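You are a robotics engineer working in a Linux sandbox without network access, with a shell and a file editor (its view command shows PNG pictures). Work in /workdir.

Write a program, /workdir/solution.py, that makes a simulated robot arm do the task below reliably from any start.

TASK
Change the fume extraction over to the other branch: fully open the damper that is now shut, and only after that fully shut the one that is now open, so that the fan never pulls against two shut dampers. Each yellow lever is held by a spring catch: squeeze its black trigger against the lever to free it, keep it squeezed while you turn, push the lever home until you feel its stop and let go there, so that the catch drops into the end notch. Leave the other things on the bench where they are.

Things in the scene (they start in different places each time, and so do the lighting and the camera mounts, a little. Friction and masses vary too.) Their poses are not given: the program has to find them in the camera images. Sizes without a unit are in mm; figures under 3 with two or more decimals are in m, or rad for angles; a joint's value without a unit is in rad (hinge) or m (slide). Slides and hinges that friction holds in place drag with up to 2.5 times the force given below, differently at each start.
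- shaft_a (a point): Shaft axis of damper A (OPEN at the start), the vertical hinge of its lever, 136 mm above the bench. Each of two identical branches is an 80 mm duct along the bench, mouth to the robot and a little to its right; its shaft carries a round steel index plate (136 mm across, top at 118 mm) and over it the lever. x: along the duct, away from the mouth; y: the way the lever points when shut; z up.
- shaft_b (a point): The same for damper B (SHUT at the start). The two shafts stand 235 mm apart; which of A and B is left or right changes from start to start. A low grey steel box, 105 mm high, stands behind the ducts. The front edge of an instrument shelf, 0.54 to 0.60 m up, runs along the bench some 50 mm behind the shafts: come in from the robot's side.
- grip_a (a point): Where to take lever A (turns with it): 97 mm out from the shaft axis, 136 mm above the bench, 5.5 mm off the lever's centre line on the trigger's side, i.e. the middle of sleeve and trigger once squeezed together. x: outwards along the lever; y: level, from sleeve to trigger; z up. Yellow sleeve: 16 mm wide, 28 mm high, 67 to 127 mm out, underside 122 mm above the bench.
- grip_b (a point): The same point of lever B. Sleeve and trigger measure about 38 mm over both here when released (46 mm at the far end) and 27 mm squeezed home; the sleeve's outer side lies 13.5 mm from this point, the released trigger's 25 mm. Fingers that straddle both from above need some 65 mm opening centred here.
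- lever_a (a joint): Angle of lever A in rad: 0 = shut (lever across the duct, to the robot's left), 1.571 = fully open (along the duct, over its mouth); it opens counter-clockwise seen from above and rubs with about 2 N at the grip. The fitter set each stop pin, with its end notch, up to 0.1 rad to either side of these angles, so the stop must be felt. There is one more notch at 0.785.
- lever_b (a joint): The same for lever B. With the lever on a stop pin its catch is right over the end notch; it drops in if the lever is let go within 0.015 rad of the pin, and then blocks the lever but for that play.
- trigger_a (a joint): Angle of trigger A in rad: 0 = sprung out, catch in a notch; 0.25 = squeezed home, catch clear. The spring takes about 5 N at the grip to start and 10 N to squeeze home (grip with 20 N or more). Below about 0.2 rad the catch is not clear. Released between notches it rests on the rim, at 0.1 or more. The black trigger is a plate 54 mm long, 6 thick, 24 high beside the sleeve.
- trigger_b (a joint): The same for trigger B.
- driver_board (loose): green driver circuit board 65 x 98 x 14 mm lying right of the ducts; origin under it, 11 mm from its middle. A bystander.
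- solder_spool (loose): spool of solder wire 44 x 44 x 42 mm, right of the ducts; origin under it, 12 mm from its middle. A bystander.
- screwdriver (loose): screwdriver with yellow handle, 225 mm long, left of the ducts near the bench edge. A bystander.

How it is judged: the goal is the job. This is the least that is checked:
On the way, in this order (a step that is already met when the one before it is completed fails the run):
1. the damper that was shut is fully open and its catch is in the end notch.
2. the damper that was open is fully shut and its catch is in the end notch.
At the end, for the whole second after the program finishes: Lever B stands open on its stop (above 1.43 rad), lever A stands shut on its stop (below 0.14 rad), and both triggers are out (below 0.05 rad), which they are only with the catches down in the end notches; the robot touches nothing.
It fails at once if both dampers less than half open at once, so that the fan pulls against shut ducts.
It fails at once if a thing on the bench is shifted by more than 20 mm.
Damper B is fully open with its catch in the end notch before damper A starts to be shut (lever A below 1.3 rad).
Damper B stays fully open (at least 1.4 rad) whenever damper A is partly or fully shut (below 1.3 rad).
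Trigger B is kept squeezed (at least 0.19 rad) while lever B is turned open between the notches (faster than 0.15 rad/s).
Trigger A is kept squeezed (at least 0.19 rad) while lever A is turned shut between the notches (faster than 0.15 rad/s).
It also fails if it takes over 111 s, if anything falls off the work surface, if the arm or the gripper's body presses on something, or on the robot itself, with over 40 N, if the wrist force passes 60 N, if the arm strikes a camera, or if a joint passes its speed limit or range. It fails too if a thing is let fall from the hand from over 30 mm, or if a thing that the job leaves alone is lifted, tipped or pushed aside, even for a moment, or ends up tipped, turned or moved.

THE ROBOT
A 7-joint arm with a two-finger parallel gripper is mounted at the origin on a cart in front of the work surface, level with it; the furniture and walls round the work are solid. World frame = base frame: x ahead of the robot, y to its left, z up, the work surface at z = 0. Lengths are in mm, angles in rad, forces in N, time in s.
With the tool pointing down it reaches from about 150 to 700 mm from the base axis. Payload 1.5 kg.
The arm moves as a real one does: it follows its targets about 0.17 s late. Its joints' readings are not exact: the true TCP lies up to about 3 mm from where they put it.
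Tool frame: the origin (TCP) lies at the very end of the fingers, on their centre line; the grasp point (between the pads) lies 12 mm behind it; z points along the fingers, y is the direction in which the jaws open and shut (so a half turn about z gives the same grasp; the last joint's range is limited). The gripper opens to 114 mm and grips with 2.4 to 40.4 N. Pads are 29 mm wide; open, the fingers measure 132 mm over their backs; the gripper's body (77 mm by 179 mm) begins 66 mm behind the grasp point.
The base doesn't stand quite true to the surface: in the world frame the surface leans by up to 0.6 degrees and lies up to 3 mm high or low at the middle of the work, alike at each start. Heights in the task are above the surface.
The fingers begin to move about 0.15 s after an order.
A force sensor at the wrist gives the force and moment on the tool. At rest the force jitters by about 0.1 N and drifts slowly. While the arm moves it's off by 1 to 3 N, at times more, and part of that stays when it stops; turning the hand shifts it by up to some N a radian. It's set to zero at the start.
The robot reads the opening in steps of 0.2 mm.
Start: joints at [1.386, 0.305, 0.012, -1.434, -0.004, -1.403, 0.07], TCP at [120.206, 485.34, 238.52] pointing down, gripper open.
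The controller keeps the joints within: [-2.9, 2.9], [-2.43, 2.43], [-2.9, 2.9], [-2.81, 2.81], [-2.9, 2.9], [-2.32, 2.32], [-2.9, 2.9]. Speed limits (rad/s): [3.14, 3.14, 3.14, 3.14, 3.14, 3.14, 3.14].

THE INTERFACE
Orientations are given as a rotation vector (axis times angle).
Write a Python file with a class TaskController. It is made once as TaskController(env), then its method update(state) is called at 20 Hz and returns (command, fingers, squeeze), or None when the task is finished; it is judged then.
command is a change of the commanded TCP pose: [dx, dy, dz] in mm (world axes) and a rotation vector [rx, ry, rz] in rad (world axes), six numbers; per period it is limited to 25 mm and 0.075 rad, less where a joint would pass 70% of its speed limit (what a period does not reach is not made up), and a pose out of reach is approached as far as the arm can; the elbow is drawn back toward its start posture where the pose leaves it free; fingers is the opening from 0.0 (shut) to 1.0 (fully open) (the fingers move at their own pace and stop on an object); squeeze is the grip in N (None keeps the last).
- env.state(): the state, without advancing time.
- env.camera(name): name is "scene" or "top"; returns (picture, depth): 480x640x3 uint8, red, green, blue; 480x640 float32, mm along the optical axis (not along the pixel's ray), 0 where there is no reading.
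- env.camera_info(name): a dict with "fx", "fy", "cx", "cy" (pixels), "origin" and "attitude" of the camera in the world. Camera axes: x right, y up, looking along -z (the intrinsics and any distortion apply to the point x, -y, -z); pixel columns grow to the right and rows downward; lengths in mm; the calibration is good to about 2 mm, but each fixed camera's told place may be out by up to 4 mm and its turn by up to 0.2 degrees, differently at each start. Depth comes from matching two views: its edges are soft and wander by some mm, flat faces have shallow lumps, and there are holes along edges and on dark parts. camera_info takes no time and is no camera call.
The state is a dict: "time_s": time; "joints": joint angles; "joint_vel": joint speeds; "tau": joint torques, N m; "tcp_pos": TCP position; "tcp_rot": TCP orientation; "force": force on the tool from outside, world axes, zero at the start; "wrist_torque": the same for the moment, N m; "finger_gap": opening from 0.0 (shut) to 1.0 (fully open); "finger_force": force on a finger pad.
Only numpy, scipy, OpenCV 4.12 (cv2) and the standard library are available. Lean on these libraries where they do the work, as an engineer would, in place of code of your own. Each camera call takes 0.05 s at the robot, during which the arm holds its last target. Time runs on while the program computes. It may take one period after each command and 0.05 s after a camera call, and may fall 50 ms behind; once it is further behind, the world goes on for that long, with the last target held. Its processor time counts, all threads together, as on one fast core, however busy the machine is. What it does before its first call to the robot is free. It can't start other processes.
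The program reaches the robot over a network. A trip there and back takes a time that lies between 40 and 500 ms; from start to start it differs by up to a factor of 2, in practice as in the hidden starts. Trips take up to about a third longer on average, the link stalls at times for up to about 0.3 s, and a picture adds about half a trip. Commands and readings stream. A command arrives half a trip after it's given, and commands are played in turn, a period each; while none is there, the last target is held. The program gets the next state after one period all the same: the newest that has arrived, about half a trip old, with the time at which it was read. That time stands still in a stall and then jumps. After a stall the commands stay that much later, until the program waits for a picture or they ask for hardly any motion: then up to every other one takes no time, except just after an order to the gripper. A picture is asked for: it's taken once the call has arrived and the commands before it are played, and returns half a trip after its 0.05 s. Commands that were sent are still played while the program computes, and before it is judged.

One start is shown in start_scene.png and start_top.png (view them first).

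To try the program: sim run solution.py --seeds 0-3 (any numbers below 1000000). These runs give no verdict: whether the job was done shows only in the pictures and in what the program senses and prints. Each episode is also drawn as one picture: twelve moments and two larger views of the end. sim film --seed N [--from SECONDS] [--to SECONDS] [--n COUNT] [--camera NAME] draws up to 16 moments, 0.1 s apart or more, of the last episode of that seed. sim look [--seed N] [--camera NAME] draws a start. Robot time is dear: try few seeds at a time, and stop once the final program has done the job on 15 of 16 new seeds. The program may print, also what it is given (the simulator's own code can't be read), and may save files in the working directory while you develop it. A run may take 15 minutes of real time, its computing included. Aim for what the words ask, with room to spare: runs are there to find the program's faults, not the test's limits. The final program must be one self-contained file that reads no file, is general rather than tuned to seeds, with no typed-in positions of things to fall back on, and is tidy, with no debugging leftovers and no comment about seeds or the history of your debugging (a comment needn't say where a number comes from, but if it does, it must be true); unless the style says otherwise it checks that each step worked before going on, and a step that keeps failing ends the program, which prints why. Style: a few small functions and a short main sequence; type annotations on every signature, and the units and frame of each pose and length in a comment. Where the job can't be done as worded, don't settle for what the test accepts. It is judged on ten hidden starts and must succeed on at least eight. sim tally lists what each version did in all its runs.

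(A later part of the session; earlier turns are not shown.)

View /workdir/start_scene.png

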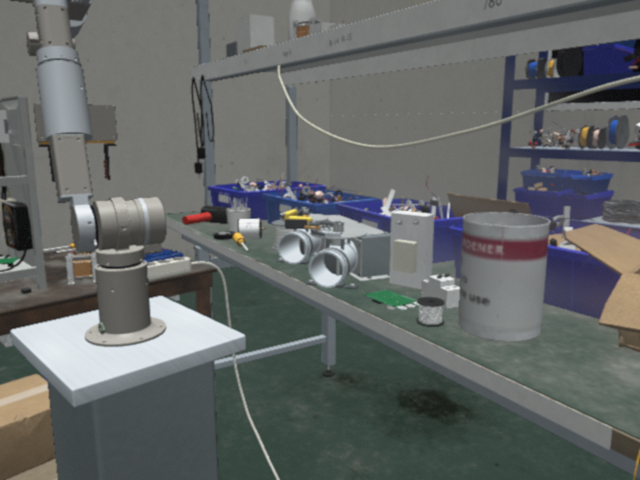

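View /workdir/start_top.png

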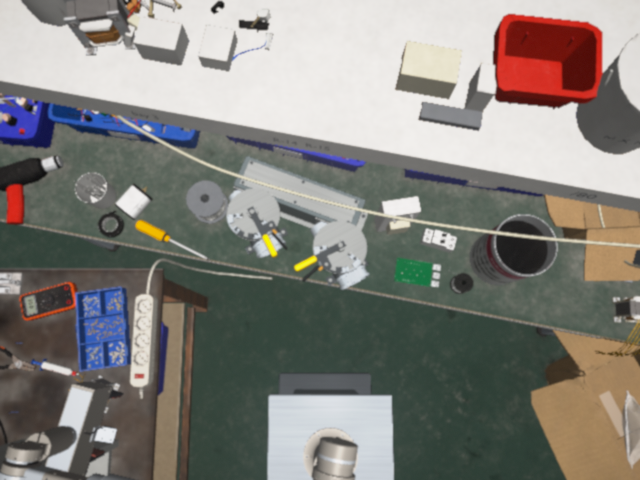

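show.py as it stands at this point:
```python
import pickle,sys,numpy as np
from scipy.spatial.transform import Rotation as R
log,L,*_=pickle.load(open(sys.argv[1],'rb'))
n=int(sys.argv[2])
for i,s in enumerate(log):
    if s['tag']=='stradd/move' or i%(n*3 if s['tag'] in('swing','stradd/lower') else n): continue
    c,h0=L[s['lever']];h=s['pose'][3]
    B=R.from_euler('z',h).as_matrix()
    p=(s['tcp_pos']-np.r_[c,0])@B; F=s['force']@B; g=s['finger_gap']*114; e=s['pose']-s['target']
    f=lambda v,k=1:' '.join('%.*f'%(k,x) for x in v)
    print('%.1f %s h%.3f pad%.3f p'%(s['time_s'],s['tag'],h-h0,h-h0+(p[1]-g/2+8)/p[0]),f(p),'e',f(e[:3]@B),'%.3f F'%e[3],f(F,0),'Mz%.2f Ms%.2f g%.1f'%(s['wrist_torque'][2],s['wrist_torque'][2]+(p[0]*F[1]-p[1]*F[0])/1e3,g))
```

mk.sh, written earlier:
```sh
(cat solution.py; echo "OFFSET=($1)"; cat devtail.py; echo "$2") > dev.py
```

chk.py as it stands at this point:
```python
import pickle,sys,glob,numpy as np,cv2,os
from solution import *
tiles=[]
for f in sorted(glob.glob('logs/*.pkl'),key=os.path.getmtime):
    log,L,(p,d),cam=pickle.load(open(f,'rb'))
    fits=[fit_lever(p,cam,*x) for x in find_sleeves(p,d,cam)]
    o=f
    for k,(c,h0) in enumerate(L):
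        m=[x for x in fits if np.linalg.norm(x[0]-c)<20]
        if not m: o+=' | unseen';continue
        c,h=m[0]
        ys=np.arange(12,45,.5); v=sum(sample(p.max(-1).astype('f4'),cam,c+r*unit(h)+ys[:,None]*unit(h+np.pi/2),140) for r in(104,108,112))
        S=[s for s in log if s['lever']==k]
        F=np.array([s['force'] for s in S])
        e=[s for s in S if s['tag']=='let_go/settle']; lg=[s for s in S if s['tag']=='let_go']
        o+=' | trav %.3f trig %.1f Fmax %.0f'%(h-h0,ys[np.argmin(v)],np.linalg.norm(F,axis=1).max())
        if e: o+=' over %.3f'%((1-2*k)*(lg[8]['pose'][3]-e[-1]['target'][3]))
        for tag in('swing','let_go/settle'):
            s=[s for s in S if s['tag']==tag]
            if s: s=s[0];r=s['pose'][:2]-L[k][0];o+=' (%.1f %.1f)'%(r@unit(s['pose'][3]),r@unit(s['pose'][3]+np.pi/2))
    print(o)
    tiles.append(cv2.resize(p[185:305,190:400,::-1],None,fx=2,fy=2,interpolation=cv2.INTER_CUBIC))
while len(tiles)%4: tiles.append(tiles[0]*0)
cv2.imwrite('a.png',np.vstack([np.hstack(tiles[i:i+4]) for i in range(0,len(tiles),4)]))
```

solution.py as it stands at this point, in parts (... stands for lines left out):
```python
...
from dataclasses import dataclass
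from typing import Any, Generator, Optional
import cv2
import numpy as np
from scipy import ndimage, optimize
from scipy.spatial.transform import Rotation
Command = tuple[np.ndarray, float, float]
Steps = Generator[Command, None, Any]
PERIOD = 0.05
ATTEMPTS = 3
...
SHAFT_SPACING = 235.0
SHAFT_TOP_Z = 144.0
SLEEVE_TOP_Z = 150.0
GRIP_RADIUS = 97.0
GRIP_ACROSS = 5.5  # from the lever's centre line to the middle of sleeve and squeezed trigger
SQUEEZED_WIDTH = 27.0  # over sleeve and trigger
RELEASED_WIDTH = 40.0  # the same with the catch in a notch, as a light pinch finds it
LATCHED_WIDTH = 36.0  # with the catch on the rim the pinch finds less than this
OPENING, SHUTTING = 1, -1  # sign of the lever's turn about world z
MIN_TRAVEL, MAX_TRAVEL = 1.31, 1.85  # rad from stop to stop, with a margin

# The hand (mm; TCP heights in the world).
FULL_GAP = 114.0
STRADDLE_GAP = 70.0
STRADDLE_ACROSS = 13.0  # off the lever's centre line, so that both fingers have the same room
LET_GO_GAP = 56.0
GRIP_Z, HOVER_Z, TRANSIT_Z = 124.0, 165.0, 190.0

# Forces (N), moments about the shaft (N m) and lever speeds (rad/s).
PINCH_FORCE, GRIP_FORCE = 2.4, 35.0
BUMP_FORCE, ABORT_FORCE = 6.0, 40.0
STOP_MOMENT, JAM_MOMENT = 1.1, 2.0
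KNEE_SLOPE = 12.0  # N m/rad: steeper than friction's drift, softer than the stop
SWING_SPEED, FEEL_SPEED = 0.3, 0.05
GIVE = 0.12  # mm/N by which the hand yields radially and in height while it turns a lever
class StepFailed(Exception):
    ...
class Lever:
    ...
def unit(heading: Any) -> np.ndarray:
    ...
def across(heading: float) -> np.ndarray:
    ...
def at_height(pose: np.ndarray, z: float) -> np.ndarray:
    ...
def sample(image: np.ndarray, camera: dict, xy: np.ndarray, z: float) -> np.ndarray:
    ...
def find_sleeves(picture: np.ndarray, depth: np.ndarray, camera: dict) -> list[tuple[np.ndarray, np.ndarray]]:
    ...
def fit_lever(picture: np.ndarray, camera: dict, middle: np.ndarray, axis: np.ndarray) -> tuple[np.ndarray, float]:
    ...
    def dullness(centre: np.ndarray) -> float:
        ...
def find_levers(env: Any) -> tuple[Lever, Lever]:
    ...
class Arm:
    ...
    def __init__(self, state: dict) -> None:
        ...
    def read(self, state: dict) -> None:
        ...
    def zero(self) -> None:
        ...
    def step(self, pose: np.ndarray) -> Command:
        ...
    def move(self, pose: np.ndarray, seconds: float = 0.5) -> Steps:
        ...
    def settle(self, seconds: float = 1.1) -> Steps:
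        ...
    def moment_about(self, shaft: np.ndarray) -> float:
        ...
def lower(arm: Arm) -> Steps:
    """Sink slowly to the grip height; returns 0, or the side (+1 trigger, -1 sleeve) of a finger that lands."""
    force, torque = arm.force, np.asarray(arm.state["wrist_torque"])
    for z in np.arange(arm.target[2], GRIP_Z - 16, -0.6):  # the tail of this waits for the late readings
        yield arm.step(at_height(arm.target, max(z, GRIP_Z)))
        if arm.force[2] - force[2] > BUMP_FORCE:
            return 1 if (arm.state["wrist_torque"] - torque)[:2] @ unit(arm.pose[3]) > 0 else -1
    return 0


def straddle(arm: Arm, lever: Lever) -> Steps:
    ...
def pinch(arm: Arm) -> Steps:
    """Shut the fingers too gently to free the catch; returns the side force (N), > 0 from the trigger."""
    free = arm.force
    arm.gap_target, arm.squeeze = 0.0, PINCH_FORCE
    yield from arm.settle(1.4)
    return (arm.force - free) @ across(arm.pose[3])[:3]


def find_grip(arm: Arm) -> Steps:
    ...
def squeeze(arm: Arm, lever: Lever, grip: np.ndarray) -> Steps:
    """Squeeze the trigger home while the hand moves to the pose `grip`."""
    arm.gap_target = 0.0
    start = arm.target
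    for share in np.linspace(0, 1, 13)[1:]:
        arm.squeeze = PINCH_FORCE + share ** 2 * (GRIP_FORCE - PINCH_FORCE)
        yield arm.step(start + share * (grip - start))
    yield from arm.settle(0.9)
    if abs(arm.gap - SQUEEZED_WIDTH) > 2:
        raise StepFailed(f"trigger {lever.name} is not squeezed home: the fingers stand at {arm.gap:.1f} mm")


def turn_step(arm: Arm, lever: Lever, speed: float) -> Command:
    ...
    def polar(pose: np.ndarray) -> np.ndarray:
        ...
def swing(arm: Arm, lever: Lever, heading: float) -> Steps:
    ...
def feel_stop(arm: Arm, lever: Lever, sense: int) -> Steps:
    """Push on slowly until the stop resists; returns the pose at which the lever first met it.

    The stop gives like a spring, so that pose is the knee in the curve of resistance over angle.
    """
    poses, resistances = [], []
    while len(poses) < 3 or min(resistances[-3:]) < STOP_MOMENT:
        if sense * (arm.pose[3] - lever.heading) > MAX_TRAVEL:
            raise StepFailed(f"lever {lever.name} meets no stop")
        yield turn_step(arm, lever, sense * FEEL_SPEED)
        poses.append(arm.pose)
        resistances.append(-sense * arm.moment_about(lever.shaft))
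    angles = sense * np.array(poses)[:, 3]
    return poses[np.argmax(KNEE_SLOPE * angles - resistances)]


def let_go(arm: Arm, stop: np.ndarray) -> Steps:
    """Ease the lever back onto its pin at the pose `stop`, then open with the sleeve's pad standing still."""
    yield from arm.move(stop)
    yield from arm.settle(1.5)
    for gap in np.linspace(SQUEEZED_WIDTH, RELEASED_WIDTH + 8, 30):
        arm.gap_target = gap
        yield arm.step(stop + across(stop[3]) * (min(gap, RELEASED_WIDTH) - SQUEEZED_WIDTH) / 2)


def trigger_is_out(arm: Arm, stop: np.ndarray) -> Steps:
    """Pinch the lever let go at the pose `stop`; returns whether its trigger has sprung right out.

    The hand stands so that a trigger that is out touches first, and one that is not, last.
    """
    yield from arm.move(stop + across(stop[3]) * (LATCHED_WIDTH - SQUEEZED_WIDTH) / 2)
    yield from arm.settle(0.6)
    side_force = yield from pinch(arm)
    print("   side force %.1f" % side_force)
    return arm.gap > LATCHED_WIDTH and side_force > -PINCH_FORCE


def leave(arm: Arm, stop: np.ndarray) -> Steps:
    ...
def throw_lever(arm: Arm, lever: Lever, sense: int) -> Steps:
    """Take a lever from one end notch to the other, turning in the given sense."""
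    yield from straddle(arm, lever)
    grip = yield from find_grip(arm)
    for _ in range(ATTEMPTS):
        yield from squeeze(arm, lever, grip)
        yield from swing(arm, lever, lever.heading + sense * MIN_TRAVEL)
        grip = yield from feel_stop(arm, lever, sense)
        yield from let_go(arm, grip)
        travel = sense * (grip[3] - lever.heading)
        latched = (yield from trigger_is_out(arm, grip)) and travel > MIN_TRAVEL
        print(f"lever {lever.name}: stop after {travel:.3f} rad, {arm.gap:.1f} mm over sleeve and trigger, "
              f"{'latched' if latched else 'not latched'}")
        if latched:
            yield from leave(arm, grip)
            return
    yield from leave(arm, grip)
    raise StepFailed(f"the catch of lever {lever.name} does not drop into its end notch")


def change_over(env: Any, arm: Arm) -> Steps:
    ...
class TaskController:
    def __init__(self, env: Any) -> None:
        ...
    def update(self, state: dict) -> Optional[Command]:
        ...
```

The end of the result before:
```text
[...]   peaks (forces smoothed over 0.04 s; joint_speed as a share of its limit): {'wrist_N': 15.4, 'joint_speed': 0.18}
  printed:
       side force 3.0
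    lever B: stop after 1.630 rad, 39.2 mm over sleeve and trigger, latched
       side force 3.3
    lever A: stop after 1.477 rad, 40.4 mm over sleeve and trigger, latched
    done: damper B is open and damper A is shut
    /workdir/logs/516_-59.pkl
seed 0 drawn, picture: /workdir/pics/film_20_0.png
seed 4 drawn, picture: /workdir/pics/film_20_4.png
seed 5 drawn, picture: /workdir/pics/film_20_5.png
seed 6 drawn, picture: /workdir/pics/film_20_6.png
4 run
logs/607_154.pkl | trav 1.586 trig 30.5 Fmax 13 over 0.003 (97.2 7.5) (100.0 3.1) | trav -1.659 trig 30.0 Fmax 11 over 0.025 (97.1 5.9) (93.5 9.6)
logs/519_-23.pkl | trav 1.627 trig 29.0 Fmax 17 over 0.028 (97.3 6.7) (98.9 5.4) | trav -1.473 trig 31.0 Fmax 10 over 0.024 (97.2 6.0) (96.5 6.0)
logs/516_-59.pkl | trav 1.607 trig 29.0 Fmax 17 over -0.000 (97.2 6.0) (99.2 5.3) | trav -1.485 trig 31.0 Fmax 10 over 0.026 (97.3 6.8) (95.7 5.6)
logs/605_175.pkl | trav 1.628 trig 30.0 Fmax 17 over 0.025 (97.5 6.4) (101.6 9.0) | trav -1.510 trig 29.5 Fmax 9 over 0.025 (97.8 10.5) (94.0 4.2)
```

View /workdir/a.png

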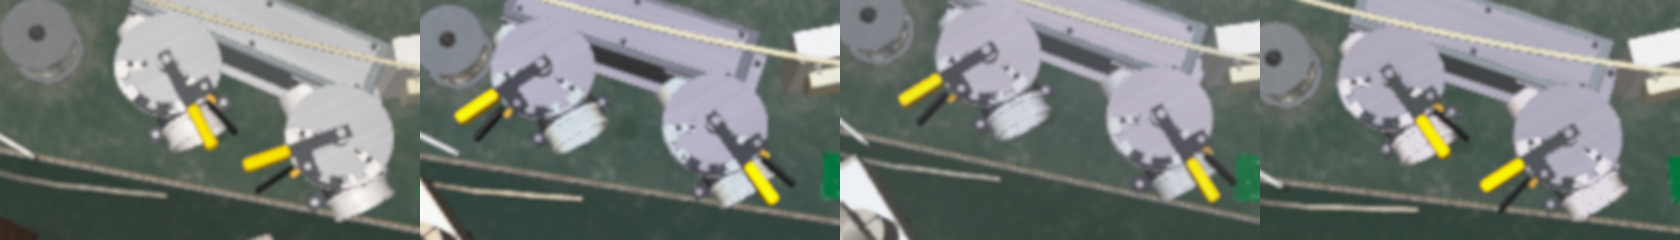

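```bash
cd /workdir; python3 show.py logs/605_175.pkl 4 | grep -E -B5 "let_go|trigge"| cut -c1-130
```

```text
28.8 feel_s h1.655 pad1.706 p 101.4 10.4 123.0 e 0.5 -3.9 -0.0 -0.039 F 1 1 0 Mz-0.58 Ms-0.45 g26.3
29.0 feel_s h1.663 pad1.714 p 101.4 10.3 123.0 e 0.5 -4.2 -0.1 -0.041 F 1 1 0 Mz-0.71 Ms-0.65 g26.3
29.2 feel_s h1.672 pad1.722 p 101.5 10.2 123.0 e 0.5 -4.4 -0.1 -0.042 F 1 0 0 Mz-0.85 Ms-0.83 g26.3
29.4 feel_s h1.680 pad1.729 p 101.5 10.1 123.0 e 0.5 -4.7 -0.1 -0.045 F 1 -0 0 Mz-0.97 Ms-0.99 g26.3
29.6 feel_s h1.688 pad1.735 p 101.5 9.9 123.0 e 0.6 -5.1 -0.1 -0.048 F 1 -1 0 Mz-1.03 Ms-1.11 g26.3
29.8 let_go/move h1.696 pad1.742 p 101.6 9.8 122.9 e 0.4 -2.9 -0.1 -0.024 F 1 -1 1 Mz-1.15 Ms-1.28 g26.3
30.0 let_go/move h1.702 pad1.744 p 101.6 9.5 122.9 e -0.0 2.4 -0.1 0.033 F 2 -2 2 Mz-1.34 Ms-1.57 g26.5
30.2 let_go/settle h1.707 pad1.744 p 101.6 9.0 122.8 e -0.2 4.3 -0.2 0.056 F 2 -5 3 Mz-1.53 Ms-2.02 g26.5
30.4 let_go/settle h1.713 pad1.744 p 101.6 8.4 122.8 e -0.2 4.3 -0.2 0.062 F 3 -5 3 Mz-1.59 Ms-2.16 g26.6
30.6 let_go/settle h1.704 pad1.745 p 101.6 9.3 122.9 e -0.2 4.3 -0.1 0.053 F 4 -3 1 Mz-0.93 Ms-1.30 g26.5
30.8 let_go/settle h1.682 pad1.729 p 101.4 10.1 122.9 e -0.2 2.7 -0.1 0.031 F 5 -2 7 Mz-0.14 Ms-0.37 g26.5
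30.9 let_go/settle h1.677 pad1.725 p 101.4 10.2 122.9 e -0.2 2.3 -0.1 0.025 F 4 -2 7 Mz-0.01 Ms-0.22 g26.5
31.2 let_go/settle h1.676 pad1.725 p 101.4 10.2 122.9 e -0.2 2.3 -0.1 0.025 F 4 -2 7 Mz-0.01 Ms-0.21 g26.5
31.4 let_go/settle h1.676 pad1.725 p 101.4 10.2 122.9 e -0.2 2.3 -0.1 0.025 F 4 -2 7 Mz-0.01 Ms-0.23 g26.5
31.6 let_go/settle h1.676 pad1.725 p 101.4 10.2 122.9 e -0.2 2.3 -0.1 0.025 F 4 -2 7 Mz-0.01 Ms-0.24 g26.5
31.8 let_go h1.676 pad1.725 p 101.4 10.2 122.9 e -0.2 1.9 -0.1 0.025 F 4 -2 6 Mz-0.01 Ms-0.22 g26.5
32.0 let_go h1.676 pad1.725 p 101.4 10.2 122.9 e -0.2 0.4 -0.1 0.025 F 4 -2 6 Mz-0.01 Ms-0.23 g26.5
32.2 let_go h1.676 pad1.725 p 101.4 10.1 122.9 e -0.3 -1.0 -0.1 0.025 F 4 -2 6 Mz-0.01 Ms-0.21 g26.5
32.4 let_go h1.676 pad1.725 p 101.4 10.2 122.9 e -0.3 -2.5 -0.1 0.025 F 4 -2 6 Mz-0.01 Ms-0.21 g26.5
32.6 let_go h1.674 pad1.721 p 101.4 11.1 122.7 e -0.3 -3.2 -0.3 0.023 F 4 -1 4 Mz0.02 Ms-0.13 g28.7
32.8 let_go h1.662 pad1.715 p 101.4 13.1 122.6 e -0.2 -2.7 -0.4 0.011 F 3 -1 4 Mz0.10 Ms-0.02 g31.6
33.0 let_go h1.657 pad1.710 p 101.3 14.6 122.6 e -0.1 -1.8 -0.4 0.005 F 3 0 3 Mz0.11 Ms0.07 g34.3
33.2 let_go h1.654 pad1.706 p 101.3 15.9 122.6 e -0.1 -0.8 -0.4 0.002 F 1 1 2 Mz0.12 Ms0.16 g37.3
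33.4 trigge/move h1.653 pad1.702 p 101.2 17.1 122.7 e -0.2 1.0 -0.4 0.001 F 0 1 -0 Mz0.13 Ms0.23 g40.2
33.5 trigge/move h1.651 pad1.699 p 100.9 18.3 122.9 e -0.5 3.1 -0.1 -0.001 F -1 2 -2 Mz0.04 Ms0.21 g42.9
33.8 trigge/settle h1.650 pad1.670 p 100.9 16.9 123.5 e -0.5 1.8 0.5 -0.002 F -1 1 -2 Mz0.03 Ms0.17 g45.8
34.0 trigge/settle h1.649 pad1.648 p 100.8 15.9 123.5 e -0.5 0.8 0.5 -0.002 F -1 1 -1 Mz0.03 Ms0.16 g48.0
34.2 trigge/settle h1.650 pad1.648 p 100.9 15.8 123.5 e -0.4 0.7 0.5 -0.001 F -1 1 -2 Mz0.03 Ms0.13 g48.0
34.4 trigge/pinch/settle h1.650 pad1.648 p 100.9 15.8 123.6 e -0.4 0.7 0.5 -0.001 F -1 1 -2 Mz0.03 Ms0.15 g48.0
34.6 trigge/pinch/settle h1.651 pad1.648 p 100.9 15.7 123.6 e -0.4 0.7 0.6 -0.001 F -0 2 -2 Mz0.04 Ms0.20 g48.0
34.8 trigge/pinch/settle h1.652 pad1.648 p 101.0 15.6 123.5 e -0.3 0.7 0.4 0.001 F -1 2 -1 Mz0.04 Ms0.20 g48.0
35.0 trigge/pinch/settle h1.653 pad1.648 p 101.1 15.5 123.4 e -0.3 0.7 0.3 0.002 F -1 2 -0 Mz0.05 Ms0.22 g48.0
35.1 trigge/pinch/settle h1.652 pad1.686 p 101.6 16.3 123.3 e 0.2 1.4 0.3 0.001 F -1 2 -0 Mz0.02 Ms0.23 g41.6
35.4 trigge/pinch/settle h1.650 pad1.685 p 101.6 16.3 123.3 e 0.2 1.3 0.2 -0.001 F -1 2 0 Mz0.04 Ms0.27 g41.6
35.6 trigge/pinch/settle h1.650 pad1.686 p 101.6 16.3 123.2 e 0.2 1.2 0.2 -0.002 F -1 2 1 Mz0.04 Ms0.30 g41.4
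--
63.2 feel_s h-1.517 pad-1.531 p 93.9 3.9 124.2 e -0.1 4.0 -0.1 0.042 F 1 -5 1 Mz0.98 Ms0.55 g26.5
63.4 feel_s h-1.524 pad-1.538 p 93.9 3.9 124.2 e -0.1 4.3 -0.1 0.045 F 1 -4 2 Mz1.05 Ms0.71 g26.5
63.6 feel_s h-1.532 pad-1.545 p 94.0 4.0 124.2 e -0.2 4.5 -0.2 0.048 F 1 -3 3 Mz1.11 Ms0.84 g26.5
63.8 feel_s h-1.540 pad-1.553 p 94.0 4.0 124.2 e -0.2 4.8 -0.2 0.050 F 2 -1 3 Mz1.17 Ms1.03 g26.5
64.0 feel_s h-1.546 pad-1.558 p 94.0 4.1 124.2 e -0.2 5.2 -0.3 0.054 F 2 -1 3 Mz1.26 Ms1.14 g26.5
64.1 let_go/move h-1.553 pad-1.564 p 94.0 4.2 124.2 e 0.0 1.4 -0.2 0.013 F 2 -1 3 Mz1.34 Ms1.28 g26.5
64.3 let_go/move h-1.562 pad-1.573 p 94.0 4.2 124.2 e 0.5 -4.5 -0.1 -0.052 F 3 1 3 Mz1.40 Ms1.46 g26.5
64.6 let_go/settle h-1.572 pad-1.583 p 94.0 4.2 124.2 e 0.7 -6.2 -0.1 -0.071 F 3 2 4 Mz1.45 Ms1.67 g26.5
64.8 let_go/settle h-1.575 pad-1.587 p 94.1 4.1 124.2 e 0.7 -6.6 -0.1 -0.074 F 3 4 5 Mz1.38 Ms1.76 g26.5
65.0 let_go/settle h-1.555 pad-1.572 p 94.1 3.6 124.1 e 0.5 -5.4 -0.1 -0.054 F 4 3 7 Mz0.63 Ms0.87 g26.3
65.2 let_go/settle h-1.532 pad-1.552 p 94.0 3.4 124.1 e 0.3 -3.3 -0.1 -0.031 F 3 1 7 Mz0.32 Ms0.40 g26.5
65.4 let_go/settle h-1.527 pad-1.547 p 94.0 3.3 124.1 e 0.3 -2.9 -0.1 -0.026 F 3 1 7 Mz0.24 Ms0.29 g26.5
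65.6 let_go/settle h-1.527 pad-1.547 p 94.0 3.3 124.1 e 0.3 -2.9 -0.1 -0.026 F 3 1 7 Mz0.23 Ms0.28 g26.5
65.8 let_go/settle h-1.527 pad-1.547 p 94.0 3.3 124.1 e 0.2 -2.9 -0.1 -0.025 F 3 1 7 Mz0.23 Ms0.28 g26.5
66.0 let_go/settle h-1.526 pad-1.547 p 94.0 3.3 124.1 e 0.2 -2.9 -0.1 -0.025 F 3 1 7 Mz0.23 Ms0.27 g26.5
66.2 let_go h-1.526 pad-1.547 p 94.0 3.3 124.1 e 0.3 -3.6 -0.1 -0.025 F 3 1 7 Mz0.23 Ms0.29 g26.5
66.4 let_go h-1.526 pad-1.547 p 94.0 3.3 124.1 e 0.3 -5.0 -0.1 -0.025 F 3 1 7 Mz0.22 Ms0.27 g26.5
66.6 let_go h-1.526 pad-1.546 p 94.0 3.3 124.1 e 0.3 -6.5 -0.1 -0.025 F 3 1 7 Mz0.23 Ms0.28 g26.5
66.8 let_go h-1.527 pad-1.547 p 94.1 3.5 124.1 e 0.4 -7.8 -0.2 -0.026 F 3 1 7 Mz0.23 Ms0.35 g26.8
67.0 let_go h-1.531 pad-1.547 p 94.1 5.2 124.1 e 0.6 -8.0 -0.2 -0.030 F 2 2 7 Mz0.09 Ms0.28 g29.3
67.2 let_go h-1.533 pad-1.547 p 94.2 6.7 124.0 e 0.6 -6.6 -0.2 -0.032 F 3 2 7 Mz0.05 Ms0.27 g32.1
67.4 let_go h-1.532 pad-1.547 p 94.1 8.2 123.8 e 0.5 -5.0 -0.5 -0.031 F 2 2 6 Mz0.07 Ms0.25 g35.1
67.6 trigge/move h-1.520 pad-1.538 p 93.4 9.3 122.9 e -0.2 -2.8 -1.4 -0.019 F 1 1 2 Mz-0.01 Ms0.06 g38.0
67.8 trigge/move h-1.510 pad-1.534 p 93.4 10.2 123.0 e -0.4 0.1 -1.2 -0.009 F 0 -0 -2 Mz0.03 Ms-0.02 g40.9
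68.0 trigge/move h-1.507 pad-1.548 p 93.1 10.0 124.1 e -0.7 1.1 -0.1 -0.006 F 0 -1 -0 Mz-0.01 Ms-0.10 g43.8
68.2 trigge/settle h-1.504 pad-1.559 p 93.3 10.2 124.5 e -0.6 1.6 0.3 -0.003 F 1 -1 -0 Mz-0.01 Ms-0.09 g46.7
68.4 trigge/settle h-1.503 pad-1.564 p 93.5 10.3 124.5 e -0.3 1.8 0.3 -0.002 F 0 -1 -0 Mz-0.02 Ms-0.09 g48.0
68.6 trigge/settle h-1.502 pad-1.561 p 93.8 10.5 124.5 e -0.1 2.1 0.3 -0.001 F 0 -1 0 Mz-0.01 Ms-0.09 g48.0
68.8 trigge/pinch/settle h-1.503 pad-1.569 p 93.5 9.8 125.1 e -0.4 1.4 0.9 -0.001 F 1 -1 0 Mz-0.01 Ms-0.10 g48.0
69.0 trigge/pinch/settle h-1.502 pad-1.577 p 93.5 9.0 124.8 e -0.3 0.6 0.5 -0.001 F 1 -1 0 Mz-0.01 Ms-0.06 g48.0
69.2 trigge/pinch/settle h-1.502 pad-1.580 p 93.8 8.6 124.4 e -0.1 0.3 0.1 -0.001 F 0 -1 0 Mz-0.01 Ms-0.09 g48.0
69.3 trigge/pinch/settle h-1.502 pad-1.582 p 93.9 8.5 124.2 e -0.0 0.1 -0.0 -0.000 F 0 -1 0 Mz-0.01 Ms-0.08 g48.0
69.6 trigge/pinch/settle h-1.502 pad-1.529 p 93.9 10.3 124.1 e -0.0 1.9 -0.2 -0.001 F 2 2 0 Mz0.01 Ms0.16 g41.7
69.8 trigge/pinch/settle h-1.503 pad-1.530 p 93.9 10.1 124.1 e -0.0 1.6 -0.2 -0.002 F 2 2 0 Mz-0.01 Ms0.20 g41.2
70.0 trigge/pinch/settle h-1.504 pad-1.530 p 93.9 9.8 124.1 e 0.0 1.2 -0.2 -0.003 F 2 3 1 Mz-0.02 Ms0.25 g40.4
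70.2 trigge/pinch/settle h-1.501 pad-1.531 p 94.1 9.1 124.1 e 0.2 0.7 -0.2 -0.000 F 2 3 1 Mz-0.01 Ms0.28 g39.7
70.4 trigge/pinch/settle h-1.501 pad-1.530 p 94.1 8.8 124.1 e 0.2 0.5 -0.2 0.000 F 2 3 1 Mz-0.00 Ms0.30 g39.2
```

```bash
cd /workdir; python3 - <<'E'
s=open('solution.py').read()
def rep(a,b):
    global s
    assert s.count(a)==1,a
    s=s.replace(a,b)
i=s.index('def let_go');j=s.index('    for gap in')
s=s[:i]+'''def ease_back(arm: Arm, stop: np.ndarray) -> Steps:
    """Take the push off until the lever just touches its pin, which it does at the pose `stop`."""
    aim = stop
    for _ in range(ATTEMPTS):
        yield from arm.move(aim, 0.3)
        yield from arm.settle()
        if abs((arm.pose - stop) @ across(stop[3])) < PIN_TOLERANCE:
            return
        aim = aim + stop - arm.pose  # friction holds the arm short of its target


def let_go(arm: Arm, stop: np.ndarray) -> Steps:
    """Open slowly at the pose `stop`, with the sleeve's pad standing still so that the lever stays on its pin."""
'''+s[j:]
rep("        yield from let_go(arm, grip)\n","        yield from ease_back(arm, grip)\n        yield from let_go(arm, grip)\n")
rep("OPENING, SHUTTING =","PIN_TOLERANCE = 0.9  # at the grip; the catch drops in within 0.015 rad of the pin, which is 1.5 mm\nOPENING, SHUTTING =")
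rep('''    print("   side force %.1f" % side_force)\n''','')
open('solution.py','w').write(s)
s=open('chk.py').read()
s=s.replace("s['tag']=='let_go/settle'","s['tag']=='let_go'").replace("lg[8]['pose'][3]-e[-1]['target'][3])","np.array([(lg[k]['pose']-e[0]['target'])@across(e[0]['target'][3])/97 for k in (0,14)]))").replace("over %.3f'%((1-2*k)*(","over %.3f %.3f'%tuple((1-2*k)*(").replace("'let_go/settle'","'let_go'").replace("]))))","])))")
open('chk.py','w').write(s)
E
rm logs/*
sh mk.sh 6,-6; sim run dev.py --seeds 5,7
sh mk.sh -14,-14 ; sim run dev.py --seeds 1
sh mk.sh 0,0 "
_fs=feel_stop;_seen=set()
def feel_stop(arm,lever,sense):
    p=yield from _fs(arm,lever,sense)
    if lever.name not in _seen:
        _seen.add(lever.name); p=p-sense*0.04*(97*across(p[3])+[0,0,0,1])
    return p
"; sim run dev.py --seeds 8; python3 chk.py
```

```text
seed 5: ran (79.85 s)
  peaks (forces smoothed over 0.04 s; joint_speed as a share of its limit): {'wrist_N': 15.5, 'joint_speed': 0.26}
  printed:
    lever B: stop after 1.643 rad, 39.4 mm over sleeve and trigger, latched
    lever A: stop after 1.496 rad, 39.2 mm over sleeve and trigger, latched
    done: damper B is open and damper A is shut
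    /workdir/logs/525_-29.pkl
seed 7: ran (73.78 s)
  peaks (forces smoothed over 0.04 s; joint_speed as a share of its limit): {'wrist_N': 17.25, 'joint_speed': 0.57}
  printed:
    lever B: stop after 1.546 rad, 39.9 mm over sleeve and trigger, latched
    lever A: stop after 1.587 rad, 39.0 mm over sleeve and trigger, latched
    done: damper B is open and damper A is shut
    /workdir/logs/604_197.pkl
seed 5 drawn, picture: /workdir/pics/film_22_5.png
seed 7 drawn, picture: /workdir/pics/film_22_7.png
2 run
seed 1: ran (19.48 s)
  peaks (forces smoothed over 0.04 s; joint_speed as a share of its limit): {'wrist_N': 23.44, 'joint_speed': 0.23}
  printed:
    stopped: a finger keeps landing on something at lever B
    /workdir/logs/566_202.pkl
seed 1 drawn, picture: /workdir/pics/film_23_1.png
1 run
seed 8: stopped at 111.01 s: out of time (111.01 s)
  peaks (forces smoothed over 0.04 s; joint_speed as a share of its limit): {'wrist_N': 15.64, 'joint_speed': 0.31}
  printed:
    lever B: stop after 1.585 rad, 34.8 mm over sleeve and trigger, not latched
    lever B: stop after 1.633 rad, 40.9 mm over sleeve and trigger, latched
    lever A: stop after 1.588 rad, 33.4 mm over sleeve and trigger, not latched
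    lever A: stop after 1.628 rad, 38.3 mm over sleeve and trigger, latched
seed 8 drawn, picture: /workdir/pics/film_24_8.png
1 run
logs/604_197.pkl | trav 1.538 trig 30.0 Fmax 18 over 0.009 0.017 (97.4 6.8) (92.1 -0.7) | trav -1.582 trig 29.0 Fmax 17 over 0.008 0.009 (97.1 0.3) (101.3 7.3)
logs/525_-29.pkl | trav 1.630 trig 29.0 Fmax 14 over -0.014 -0.006 (97.1 7.4) (92.5 -2.1) | trav -1.471 trig 31.0 Fmax 15 over 0.008 0.005 (97.3 0.3) (102.3 9.1)
logs/566_202.pkl | unseen | trav 0.000 trig 29.5 Fmax 22
```

```bash
cd /workdir; python3 show.py logs/525_-29.pkl 4 | grep -E -B8 "ease_b|let_go "| head -60; python3 - <<'E'
import pickle,numpy as np
from solution import *
log,L,*_=pickle.load(open('logs/566_202.pkl','rb'))
for i,s in enumerate(log):
    if s['force'][2]>3 and i%2==0: print(s['time_s'],s['tag'],s['force'].round(1),(s['wrist_torque'][:2]@unit(s['pose'][3])).round(2),(s['force'][:2]@unit(s['pose'][3]+np.pi/2)).round(1),s['pose'].round(1))
log,L,*_=pickle.load(open('logs/604_197.pkl','rb'))
v=np.array([s['joint_vel'] for s in log]);k=np.argsort(-abs(v).max(1))[:5]
for i in k: print(log[i]['time_s'],log[i]['tag'],v[i].round(2))
print(np.array([s['joints'] for s in log]).min(0),np.array([s['joints'] for s in log]).max(0))
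E
```

```text
27.1 feel_s h1.628 pad1.550 p 92.5 -2.0 123.2 e 0.3 -3.2 -0.1 -0.034 F -4 -3 0 Mz-0.02 Ms-0.28 g26.5
27.3 feel_s h1.638 pad1.560 p 92.4 -2.0 123.2 e 0.3 -3.2 -0.0 -0.034 F -4 -3 0 Mz-0.01 Ms-0.30 g26.5
27.5 feel_s h1.647 pad1.568 p 92.4 -2.1 123.2 e 0.3 -3.3 -0.0 -0.035 F -4 -3 0 Mz-0.05 Ms-0.36 g26.5
27.7 feel_s h1.654 pad1.574 p 92.3 -2.1 123.1 e 0.3 -3.7 -0.0 -0.039 F -4 -4 0 Mz-0.13 Ms-0.48 g26.5
27.9 feel_s h1.661 pad1.579 p 92.3 -2.2 123.1 e 0.4 -4.1 -0.1 -0.043 F -4 -4 0 Mz-0.22 Ms-0.62 g26.6
28.1 feel_s h1.668 pad1.585 p 92.2 -2.3 123.1 e 0.4 -4.5 -0.1 -0.047 F -4 -5 0 Mz-0.33 Ms-0.79 g26.6
28.3 feel_s h1.675 pad1.591 p 92.2 -2.4 123.1 e 0.4 -4.8 -0.1 -0.050 F -5 -5 0 Mz-0.44 Ms-0.93 g26.6
28.5 feel_s h1.681 pad1.597 p 92.2 -2.5 123.1 e 0.5 -5.2 -0.1 -0.055 F -5 -6 0 Mz-0.53 Ms-1.09 g26.6
28.7 ease_b/move h1.689 pad1.603 p 92.1 -2.6 123.0 e 0.3 -2.9 -0.1 -0.028 F -5 -7 0 Mz-0.64 Ms-1.26 g26.6
28.9 ease_b/move h1.696 pad1.609 p 92.1 -2.7 123.0 e -0.1 4.1 -0.1 0.052 F -5 -7 1 Mz-0.76 Ms-1.40 g26.6
29.1 ease_b/settle h1.703 pad1.614 p 92.0 -2.8 123.0 e -0.1 4.6 -0.2 0.059 F -6 -7 0 Mz-0.88 Ms-1.54 g26.6
29.3 ease_b/settle h1.704 pad1.616 p 92.0 -2.8 123.0 e -0.0 4.9 -0.2 0.061 F -5 -6 0 Mz-0.70 Ms-1.29 g26.6
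29.5 ease_b/settle h1.670 pad1.589 p 92.3 -2.2 123.0 e 0.0 2.3 -0.1 0.027 F -3 -4 3 Mz-0.01 Ms-0.38 g26.5
29.7 ease_b/settle h1.661 pad1.582 p 92.4 -2.1 123.1 e 0.0 1.6 -0.1 0.018 F -4 -3 3 Mz0.15 Ms-0.16 g26.5
29.9 ease_b/settle h1.660 pad1.581 p 92.4 -2.1 123.1 e 0.0 1.4 -0.1 0.017 F -4 -3 3 Mz0.17 Ms-0.13 g26.5
30.1 ease_b/move h1.660 pad1.581 p 92.4 -2.1 123.1 e 0.0 1.5 -0.1 0.017 F -4 -3 3 Mz0.17 Ms-0.14 g26.5
30.3 ease_b/move h1.660 pad1.581 p 92.4 -2.1 123.1 e 0.1 2.8 -0.2 0.032 F -4 -3 3 Mz0.17 Ms-0.13 g26.5
30.5 ease_b/settle h1.660 pad1.581 p 92.4 -2.1 123.1 e 0.1 2.9 -0.2 0.033 F -4 -3 3 Mz0.17 Ms-0.11 g26.5
30.7 ease_b/settle h1.659 pad1.580 p 92.4 -2.1 123.1 e 0.1 2.8 -0.2 0.032 F -4 -3 3 Mz0.19 Ms-0.12 g26.5
30.9 ease_b/settle h1.648 pad1.570 p 92.4 -1.9 123.1 e 0.1 1.9 -0.2 0.021 F -4 -2 3 Mz0.36 Ms0.12 g26.5
31.1 ease_b/settle h1.635 pad1.558 p 92.5 -1.8 123.1 e 0.1 0.8 -0.2 0.008 F -5 -2 2 Mz0.39 Ms0.21 g26.5
31.3 ease_b/settle h1.630 pad1.553 p 92.5 -1.9 123.1 e 0.1 0.3 -0.2 0.003 F -5 -1 2 Mz0.37 Ms0.22 g26.5
31.5 ease_b/move h1.628 pad1.551 p 92.5 -1.9 123.1 e 0.1 0.1 -0.2 -0.000 F -5 -1 1 Mz0.35 Ms0.22 g26.5
31.7 ease_b/move h1.627 pad1.551 p 92.5 -1.9 123.1 e 0.3 -1.1 -0.2 -0.014 F -5 -1 1 Mz0.35 Ms0.23 g26.5
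31.9 ease_b/settle h1.627 pad1.550 p 92.5 -1.9 123.1 e 0.3 -1.2 -0.2 -0.016 F -4 -1 1 Mz0.34 Ms0.23 g26.5
32.1 ease_b/settle h1.627 pad1.550 p 92.5 -1.9 123.1 e 0.3 -1.3 -0.2 -0.016 F -4 -1 1 Mz0.34 Ms0.23 g26.5
32.3 ease_b/settle h1.629 pad1.549 p 92.5 -2.1 123.1 e 0.3 -1.2 -0.2 -0.013 F -5 -1 1 Mz0.03 Ms-0.11 g26.6
32.5 ease_b/settle h1.629 pad1.549 p 92.5 -2.1 123.1 e 0.3 -1.2 -0.3 -0.013 F -5 -2 1 Mz-0.00 Ms-0.19 g26.6
32.7 ease_b/settle h1.629 pad1.549 p 92.5 -2.1 123.1 e 0.3 -1.2 -0.3 -0.013 F -5 -2 1 Mz-0.00 Ms-0.19 g26.6
32.9 let_go h1.629 pad1.549 p 92.5 -2.1 123.1 e 0.1 -1.4 -0.1 -0.014 F -5 -2 1 Mz-0.00 Ms-0.19 g26.6
33.1 let_go h1.629 pad1.549 p 92.5 -2.1 123.1 e 0.2 -2.8 -0.1 -0.014 F -5 -2 1 Mz0.00 Ms-0.19 g26.6
33.3 let_go h1.629 pad1.549 p 92.5 -2.1 123.1 e 0.2 -4.3 -0.1 -0.014 F -5 -2 1 Mz0.00 Ms-0.19 g26.6
33.5 let_go h1.629 pad1.549 p 92.5 -2.1 123.1 e 0.2 -5.7 -0.1 -0.014 F -5 -2 1 Mz-0.01 Ms-0.19 g26.6
33.7 let_go h1.636 pad1.558 p 92.6 -0.8 123.2 e 0.2 -5.3 -0.0 -0.007 F -3 -2 -1 Mz0.00 Ms-0.18 g28.8
33.9 let_go h1.634 pad1.558 p 92.6 0.8 123.2 e 0.3 -4.5 0.0 -0.009 F -4 -2 -4 Mz-0.05 Ms-0.24 g31.9
34.1 let_go h1.639 pad1.561 p 92.7 2.1 123.2 e 0.3 -2.8 0.0 -0.005 F -4 -3 -3 Mz-0.06 Ms-0.29 g34.8
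34.3 let_go h1.642 pad1.562 p 92.7 3.4 123.2 e 0.3 -1.2 -0.0 -0.002 F -4 -3 -3 Mz-0.03 Ms-0.26 g37.7
--
62.9 feel_s h-1.480 pad-1.442 p 102.3 9.3 124.1 e -0.9 5.0 -0.3 0.047 F 4 0 3 Mz0.23 Ms0.22 g26.8
63.1 feel_s h-1.491 pad-1.452 p 102.3 9.4 124.1 e -0.9 5.0 -0.3 0.047 F 4 0 3 Mz0.22 Ms0.22 g26.8
63.3 feel_s h-1.500 pad-1.460 p 102.3 9.6 124.1 e -0.9 5.2 -0.3 0.049 F 4 1 3 Mz0.27 Ms0.30 g26.8
63.5 feel_s h-1.508 pad-1.466 p 102.3 9.8 124.1 e -0.9 5.6 -0.3 0.052 F 5 1 3 Mz0.36 Ms0.46 g26.8
63.7 feel_s h-1.516 pad-1.471 p 102.3 10.0 124.0 e -0.9 6.1 -0.4 0.056 F 5 3 3 Mz0.43 Ms0.64 g26.8
63.9 feel_s h-1.524 pad-1.477 p 102.2 10.2 124.0 e -1.0 6.6 -0.4 0.060 F 5 3 3 Mz0.51 Ms0.75 g26.8
64.1 feel_s h-1.532 pad-1.483 p 102.2 10.4 124.0 e -1.0 6.9 -0.4 0.063 F 5 4 4 Mz0.59 Ms0.92 g26.8
64.3 feel_s h-1.541 pad-1.489 p 102.2 10.7 124.0 e -1.0 7.4 -0.4 0.067 F 4 4 4 Mz0.68 Ms1.08 g26.8
64.5 ease_b/move h-1.549 pad-1.496 p 102.2 10.9 124.0 e -0.7 4.5 -0.4 0.036 F 4 5 5 Mz0.78 Ms1.24 g27.0
64.7 ease_b/move h-1.557 pad-1.501 p 102.1 11.2 124.0 e 0.6 -4.5 -0.0 -0.061 F 4 6 5 Mz0.88 Ms1.39 g27.0
64.9 ease_b/settle h-1.566 pad-1.507 p 102.1 11.5 124.0 e 0.7 -5.1 -0.0 -0.070 F 4 6 5 Mz0.96 Ms1.55 g27.0
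65.1 ease_b/settle h-1.574 pad-1.513 p 102.1 11.7 124.0 e 0.8 -5.7 -0.0 -0.078 F 4 7 6 Mz1.05 Ms1.70 g27.0
65.3 ease_b/settle h-1.556 pad-1.505 p 102.2 10.6 123.9 e 0.6 -5.0 -0.1 -0.060 F 5 6 9 Mz0.53 Ms1.09 g26.8
65.5 ease_b/settle h-1.512 pad-1.473 p 102.3 9.3 123.9 e 0.2 -1.7 -0.1 -0.015 F 6 2 8 Mz0.02 Ms0.18 g26.6
65.7 ease_b/settle h-1.507 pad-1.469 p 102.3 9.2 123.9 e 0.1 -1.3 -0.2 -0.010 F 5 2 8 Mz-0.03 Ms0.09 g26.6
65.9 ease_b/move h-1.507 pad-1.469 p 102.3 9.2 123.9 e 0.1 -1.4 -0.2 -0.011 F 6 2 8 Mz-0.03 Ms0.07 g26.6
66.1 ease_b/move h-1.507 pad-1.469 p 102.3 9.2 123.9 e 0.2 -2.5 -0.3 -0.020 F 6 2 8 Mz-0.03 Ms0.09 g26.6
66.3 ease_b/settle h-1.507 pad-1.469 p 102.3 9.2 123.9 e 0.2 -2.6 -0.3 -0.020 F 5 2 8 Mz-0.02 Ms0.08 g26.6
66.5 ease_b/settle h-1.506 pad-1.469 p 102.3 9.2 123.9 e 0.2 -2.6 -0.3 -0.020 F 6 2 8 Mz-0.02 Ms0.10 g26.6
66.7 ease_b/settle h-1.503 pad-1.466 p 102.3 9.2 123.9 e 0.2 -2.3 -0.3 -0.017 F 6 1 8 Mz-0.02 Ms0.00 g26.6
66.9 ease_b/settle h-1.501 pad-1.463 p 102.3 9.1 123.9 e 0.2 -2.1 -0.3 -0.015 F 5 0 7 Mz-0.04 Ms-0.03 g26.6
67.1 ease_b/settle h-1.500 pad-1.463 p 102.3 9.1 123.9 e 0.2 -2.1 -0.3 -0.014 F 5 0 7 Mz-0.04 Ms-0.07 g26.6
8.6167 stradd/move [-2.2  0.4  7. ] -0.03 1.5 [498.1 272.3 150.1   2.2]
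8.7167 stradd/move [-3.7 -0.3 11. ] 0.12 3.1 [498.1 272.3 150.    2.2]
8.8167 stradd/move [-4.7 -0.8 14.6] 0.18 4.2 [498.4 272.5 149.8   2.2]
8.9167 stradd/move [-5.9 -0.9 17.7] 0.25 5.3 [498.6 272.7 149.7   2.2]
9.0167 stradd/move [-6.8 -1.2 20.9] 0.32 6.2 [498.8 273.  149.5   2.2]
9.1167 stradd/move [-7.3 -1.4 22.9] 0.37 6.8 [498.9 273.2 149.5   2.2]
9.2167 stradd/move [-5.5 -0.7 18.8] 0.16 4.9 [498.9 273.2 149.6   2.2]
9.3083 stradd/move [-2.2  0.5  9. ] -0.13 1.5 [498.9 273.2 149.9   2.2]
12.8167 stradd/lower [-2.5  0.1  5.7] 0.11 1.9 [503.  275.9 149.1   2.2]
12.9083 stradd/move [-3.4 -0.4  7.8] 0.25 2.9 [503.  275.9 149.    2.2]
13.0167 stradd/move [-4.6 -1.  11.2] 0.38 4.3 [503.  275.9 148.9   2.2]
13.1167 stradd/move [-5.5 -1.2 14.3] 0.49 5.1 [503.1 275.9 148.7   2.2]
13.2167 stradd/move [-6.1 -1.8 16.9] 0.54 5.9 [503.3 276.  148.5   2.2]
13.3167 stradd/move [-6.8 -1.7 18.6] 0.58 6.5 [503.6 276.2 148.3   2.2]
13.4083 stradd/move [-6.8 -1.9 18.2] 0.57 6.6 [503.6 276.2 148.3   2.2]
13.5167 stradd/move [-4.2 -0.5 13.3] 0.21 3.7 [503.5 276.2 148.7   2.2]
16.8167 stradd/lower [-2.   0.3  3.3] 0.06 1.5 [498.  272.1 150.2   2.2]
16.9083 stradd/move [-3.1 -0.2  6.1] 0.19 2.6 [498.1 272.1 150.1   2.2]
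17.0167 stradd/move [-4.5 -0.6  9.9] 0.34 3.9 [498.1 272.1 150.    2.2]
17.1167 stradd/move [-5.7 -1.  13. ] 0.46 5.2 [498.1 272.1 149.9   2.2]
17.2167 stradd/move [-7.  -1.4 16.1] 0.58 6.4 [498.1 272.1 149.8   2.2]
17.3167 stradd/move [-7.9 -1.6 19. ] 0.65 7.3 [498.3 272.2 149.7   2.2]
17.4167  [-8.5 -1.6 20.1] 0.69 7.8 [498.4 272.3 149.6   2.2]
13.475 squeez/settle [-0.01  0.02  0.03  0.04 -0.1  -0.22 -1.78]
2.325 stradd/move [-0.34  0.15 -0.21  0.11  0.11  0.02  0.71]
2.275 stradd/move [-0.33  0.14 -0.22  0.09  0.1   0.03  0.71]
2.375 stradd/move [-0.34  0.16 -0.2   0.13  0.11  0.01  0.7 ]
2.4167 stradd/move [-0.35  0.17 -0.2   0.14  0.11  0.01  0.7 ]
[-0.06047332 -0.16633587 -0.3349271  -2.07876766 -0.06743369 -1.4010659
 -0.61650156] [ 1.38877368  0.63199809  0.14442437 -1.18120378  0.16833626 -1.04930279
  1.60648273]
```

```bash
cd /workdir; python3 - <<'E'
s=open('solution.py').read()
def rep(a,b):
    global s
    assert s.count(a)==1,a
    s=s.replace(a,b)
rep('''            return 1 if (arm.state["wrist_torque"] - torque)[:2] @ unit(arm.pose[3]) > 0 else -1
''','''            about_tcp = arm.state["wrist_torque"] - torque + np.cross([0, 0, SENSOR_HEIGHT / 1000], arm.force - force)
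            return 1 if about_tcp[:2] @ unit(arm.pose[3]) > 0 else -1
''')
rep("FULL_GAP = 114.0\n","FULL_GAP = 114.0\nSENSOR_HEIGHT = 190.0  # of the wrist sensor over the TCP, roughly\n")
rep('''    """Squeeze the trigger home while the hand moves to the pose `grip`."""
    arm.gap_target = 0.0
    start = arm.target
    for share in np.linspace(0, 1, 13)[1:]:
        arm.squeeze = PINCH_FORCE + share ** 2 * (GRIP_FORCE - PINCH_FORCE)
        yield arm.step(start + share * (grip - start))
    yield from arm.settle(0.9)
''','''    """Squeeze the trigger home while the hand moves to the pose `grip`; slowly, as a snap jerks the wrist."""
    start, gap = arm.target, arm.gap
    for share in np.linspace(0, 1, 28):
        arm.gap_target = gap + share * (SQUEEZED_WIDTH - 2 - gap)
        arm.squeeze = PINCH_FORCE + share ** 2 * (GRIP_FORCE - PINCH_FORCE)
        yield arm.step(start + share * (grip - start))
    yield from arm.move(grip, 0.2)
    arm.gap_target = 0.0
    yield from arm.settle(0.7)
''')
rep('''    free = arm.force
    arm.gap_target, arm.squeeze = 0.0, PINCH_FORCE
    yield from arm.settle(1.4)
''','''    free, arm.squeeze = arm.force, PINCH_FORCE
    while arm.gap_target > SQUEEZED_WIDTH:
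        arm.gap_target -= 2.0
        yield arm.step(arm.target)
    arm.gap_target = 0.0
    yield from arm.settle(0.9)
''')
i=s.index('def ease_back');j=s.index('def let_go')
s=s[:i]+'''def ease_back(arm: Arm, stop: np.ndarray, sense: int) -> Steps:
    """Take the push off until the lever bears only lightly on the pin that it meets at the pose `stop`."""
    onward = sense * across(stop[3])
    aim = stop
    for _ in range(ATTEMPTS):
        yield from arm.move(aim, 0.3)
        yield from arm.settle()
        excess = (arm.pose - stop) @ onward - PIN_PRESS
        if abs(excess) < PIN_TOLERANCE:
            return
        aim = aim - 0.7 * excess * (onward + [0, 0, 0, sense / GRIP_RADIUS])  # friction holds the arm short of its aim


'''+s[j:]
rep("ease_back(arm, grip)","ease_back(arm, grip, sense)")
rep("PIN_TOLERANCE = 0.9  # at the grip; the catch drops in within 0.015 rad of the pin, which is 1.5 mm","PIN_PRESS, PIN_TOLERANCE = 0.4, 0.8  # past first touch, at the grip; the catch drops in within 1.5 mm")
rep('''    return poses[np.argmax(KNEE_SLOPE * angles - resistances)]''','''    first = np.argmin(angles)  # where the push begins, should the lever have been backed off before
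    return poses[first + np.argmax((KNEE_SLOPE * angles - resistances)[first:])]''')
open('solution.py','w').write(s)
E
rm logs/*
sh mk.sh 6,-6; sim run dev.py --seeds 7
sh mk.sh -12,-9 ; sim run dev.py --seeds 1
sh mk.sh -5,6 "
_fs=feel_stop;_seen={'B'}
def feel_stop(arm,lever,sense):
    p=yield from _fs(arm,lever,sense)
    if lever.name not in _seen:
        _seen.add(lever.name); p=p-sense*0.04*(97*across(p[3])+[0,0,0,1])
    return p
"; sim run dev.py --seeds 5; python3 chk.py
```

```text
seed 7: ran (77.18 s)
  peaks (forces smoothed over 0.04 s; joint_speed as a share of its limit): {'wrist_N': 15.74, 'joint_speed': 0.28}
  printed:
    lever B: stop after 1.551 rad, 39.7 mm over sleeve and trigger, latched
    lever A: stop after 1.582 rad, 39.4 mm over sleeve and trigger, latched
    done: damper B is open and damper A is shut
    /workdir/logs/604_197.pkl
seed 7 drawn, picture: /workdir/pics/film_25_7.png
1 run
seed 1: ran (87.24 s)
  peaks (forces smoothed over 0.04 s; joint_speed as a share of its limit): {'wrist_N': 21.99, 'joint_speed': 0.23}
  printed:
    lever B: stop after 1.524 rad, 41.6 mm over sleeve and trigger, latched
    lever A: stop after 1.499 rad, 38.7 mm over sleeve and trigger, latched
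    done: damper B is open and damper A is shut
    /workdir/logs/568_207.pkl
seed 1 drawn, picture: /workdir/pics/film_26_1.png
1 run
seed 5: ran (102.57 s)
  peaks (forces smoothed over 0.04 s; joint_speed as a share of its limit): {'wrist_N': 13.86, 'joint_speed': 0.17}
  printed:
    lever B: stop after 1.641 rad, 41.2 mm over sleeve and trigger, latched
    lever A: stop after 1.430 rad, 33.6 mm over sleeve and trigger, not latched
    lever A: stop after 1.475 rad, 38.5 mm over sleeve and trigger, latched
    done: damper B is open and damper A is shut
    /workdir/logs/514_-17.pkl
seed 5 drawn, picture: /workdir/pics/film_27_5.png
1 run
logs/604_197.pkl | trav 1.539 trig 30.0 Fmax 15 over 0.003 0.015 (97.3 5.8) (92.0 -1.3) | trav -1.582 trig 29.0 Fmax 12 over 0.011 0.010 (97.2 -0.4) (101.3 7.0)
logs/568_207.pkl | trav 1.505 trig 29.5 Fmax 22 over 0.009 0.020 (97.1 -8.0) (88.7 10.6) | trav -1.510 trig 29.5 Fmax 10 over 0.013 0.002 (98.2 8.4) (106.2 -9.7)
logs/514_-17.pkl | trav 1.613 trig 28.5 Fmax 11 over 0.013 0.018 (96.9 5.2) (105.3 14.2) | trav -1.472 trig 31.0 Fmax 15 over 0.008 0.005 (96.6 7.5) (89.2 4.2)
```

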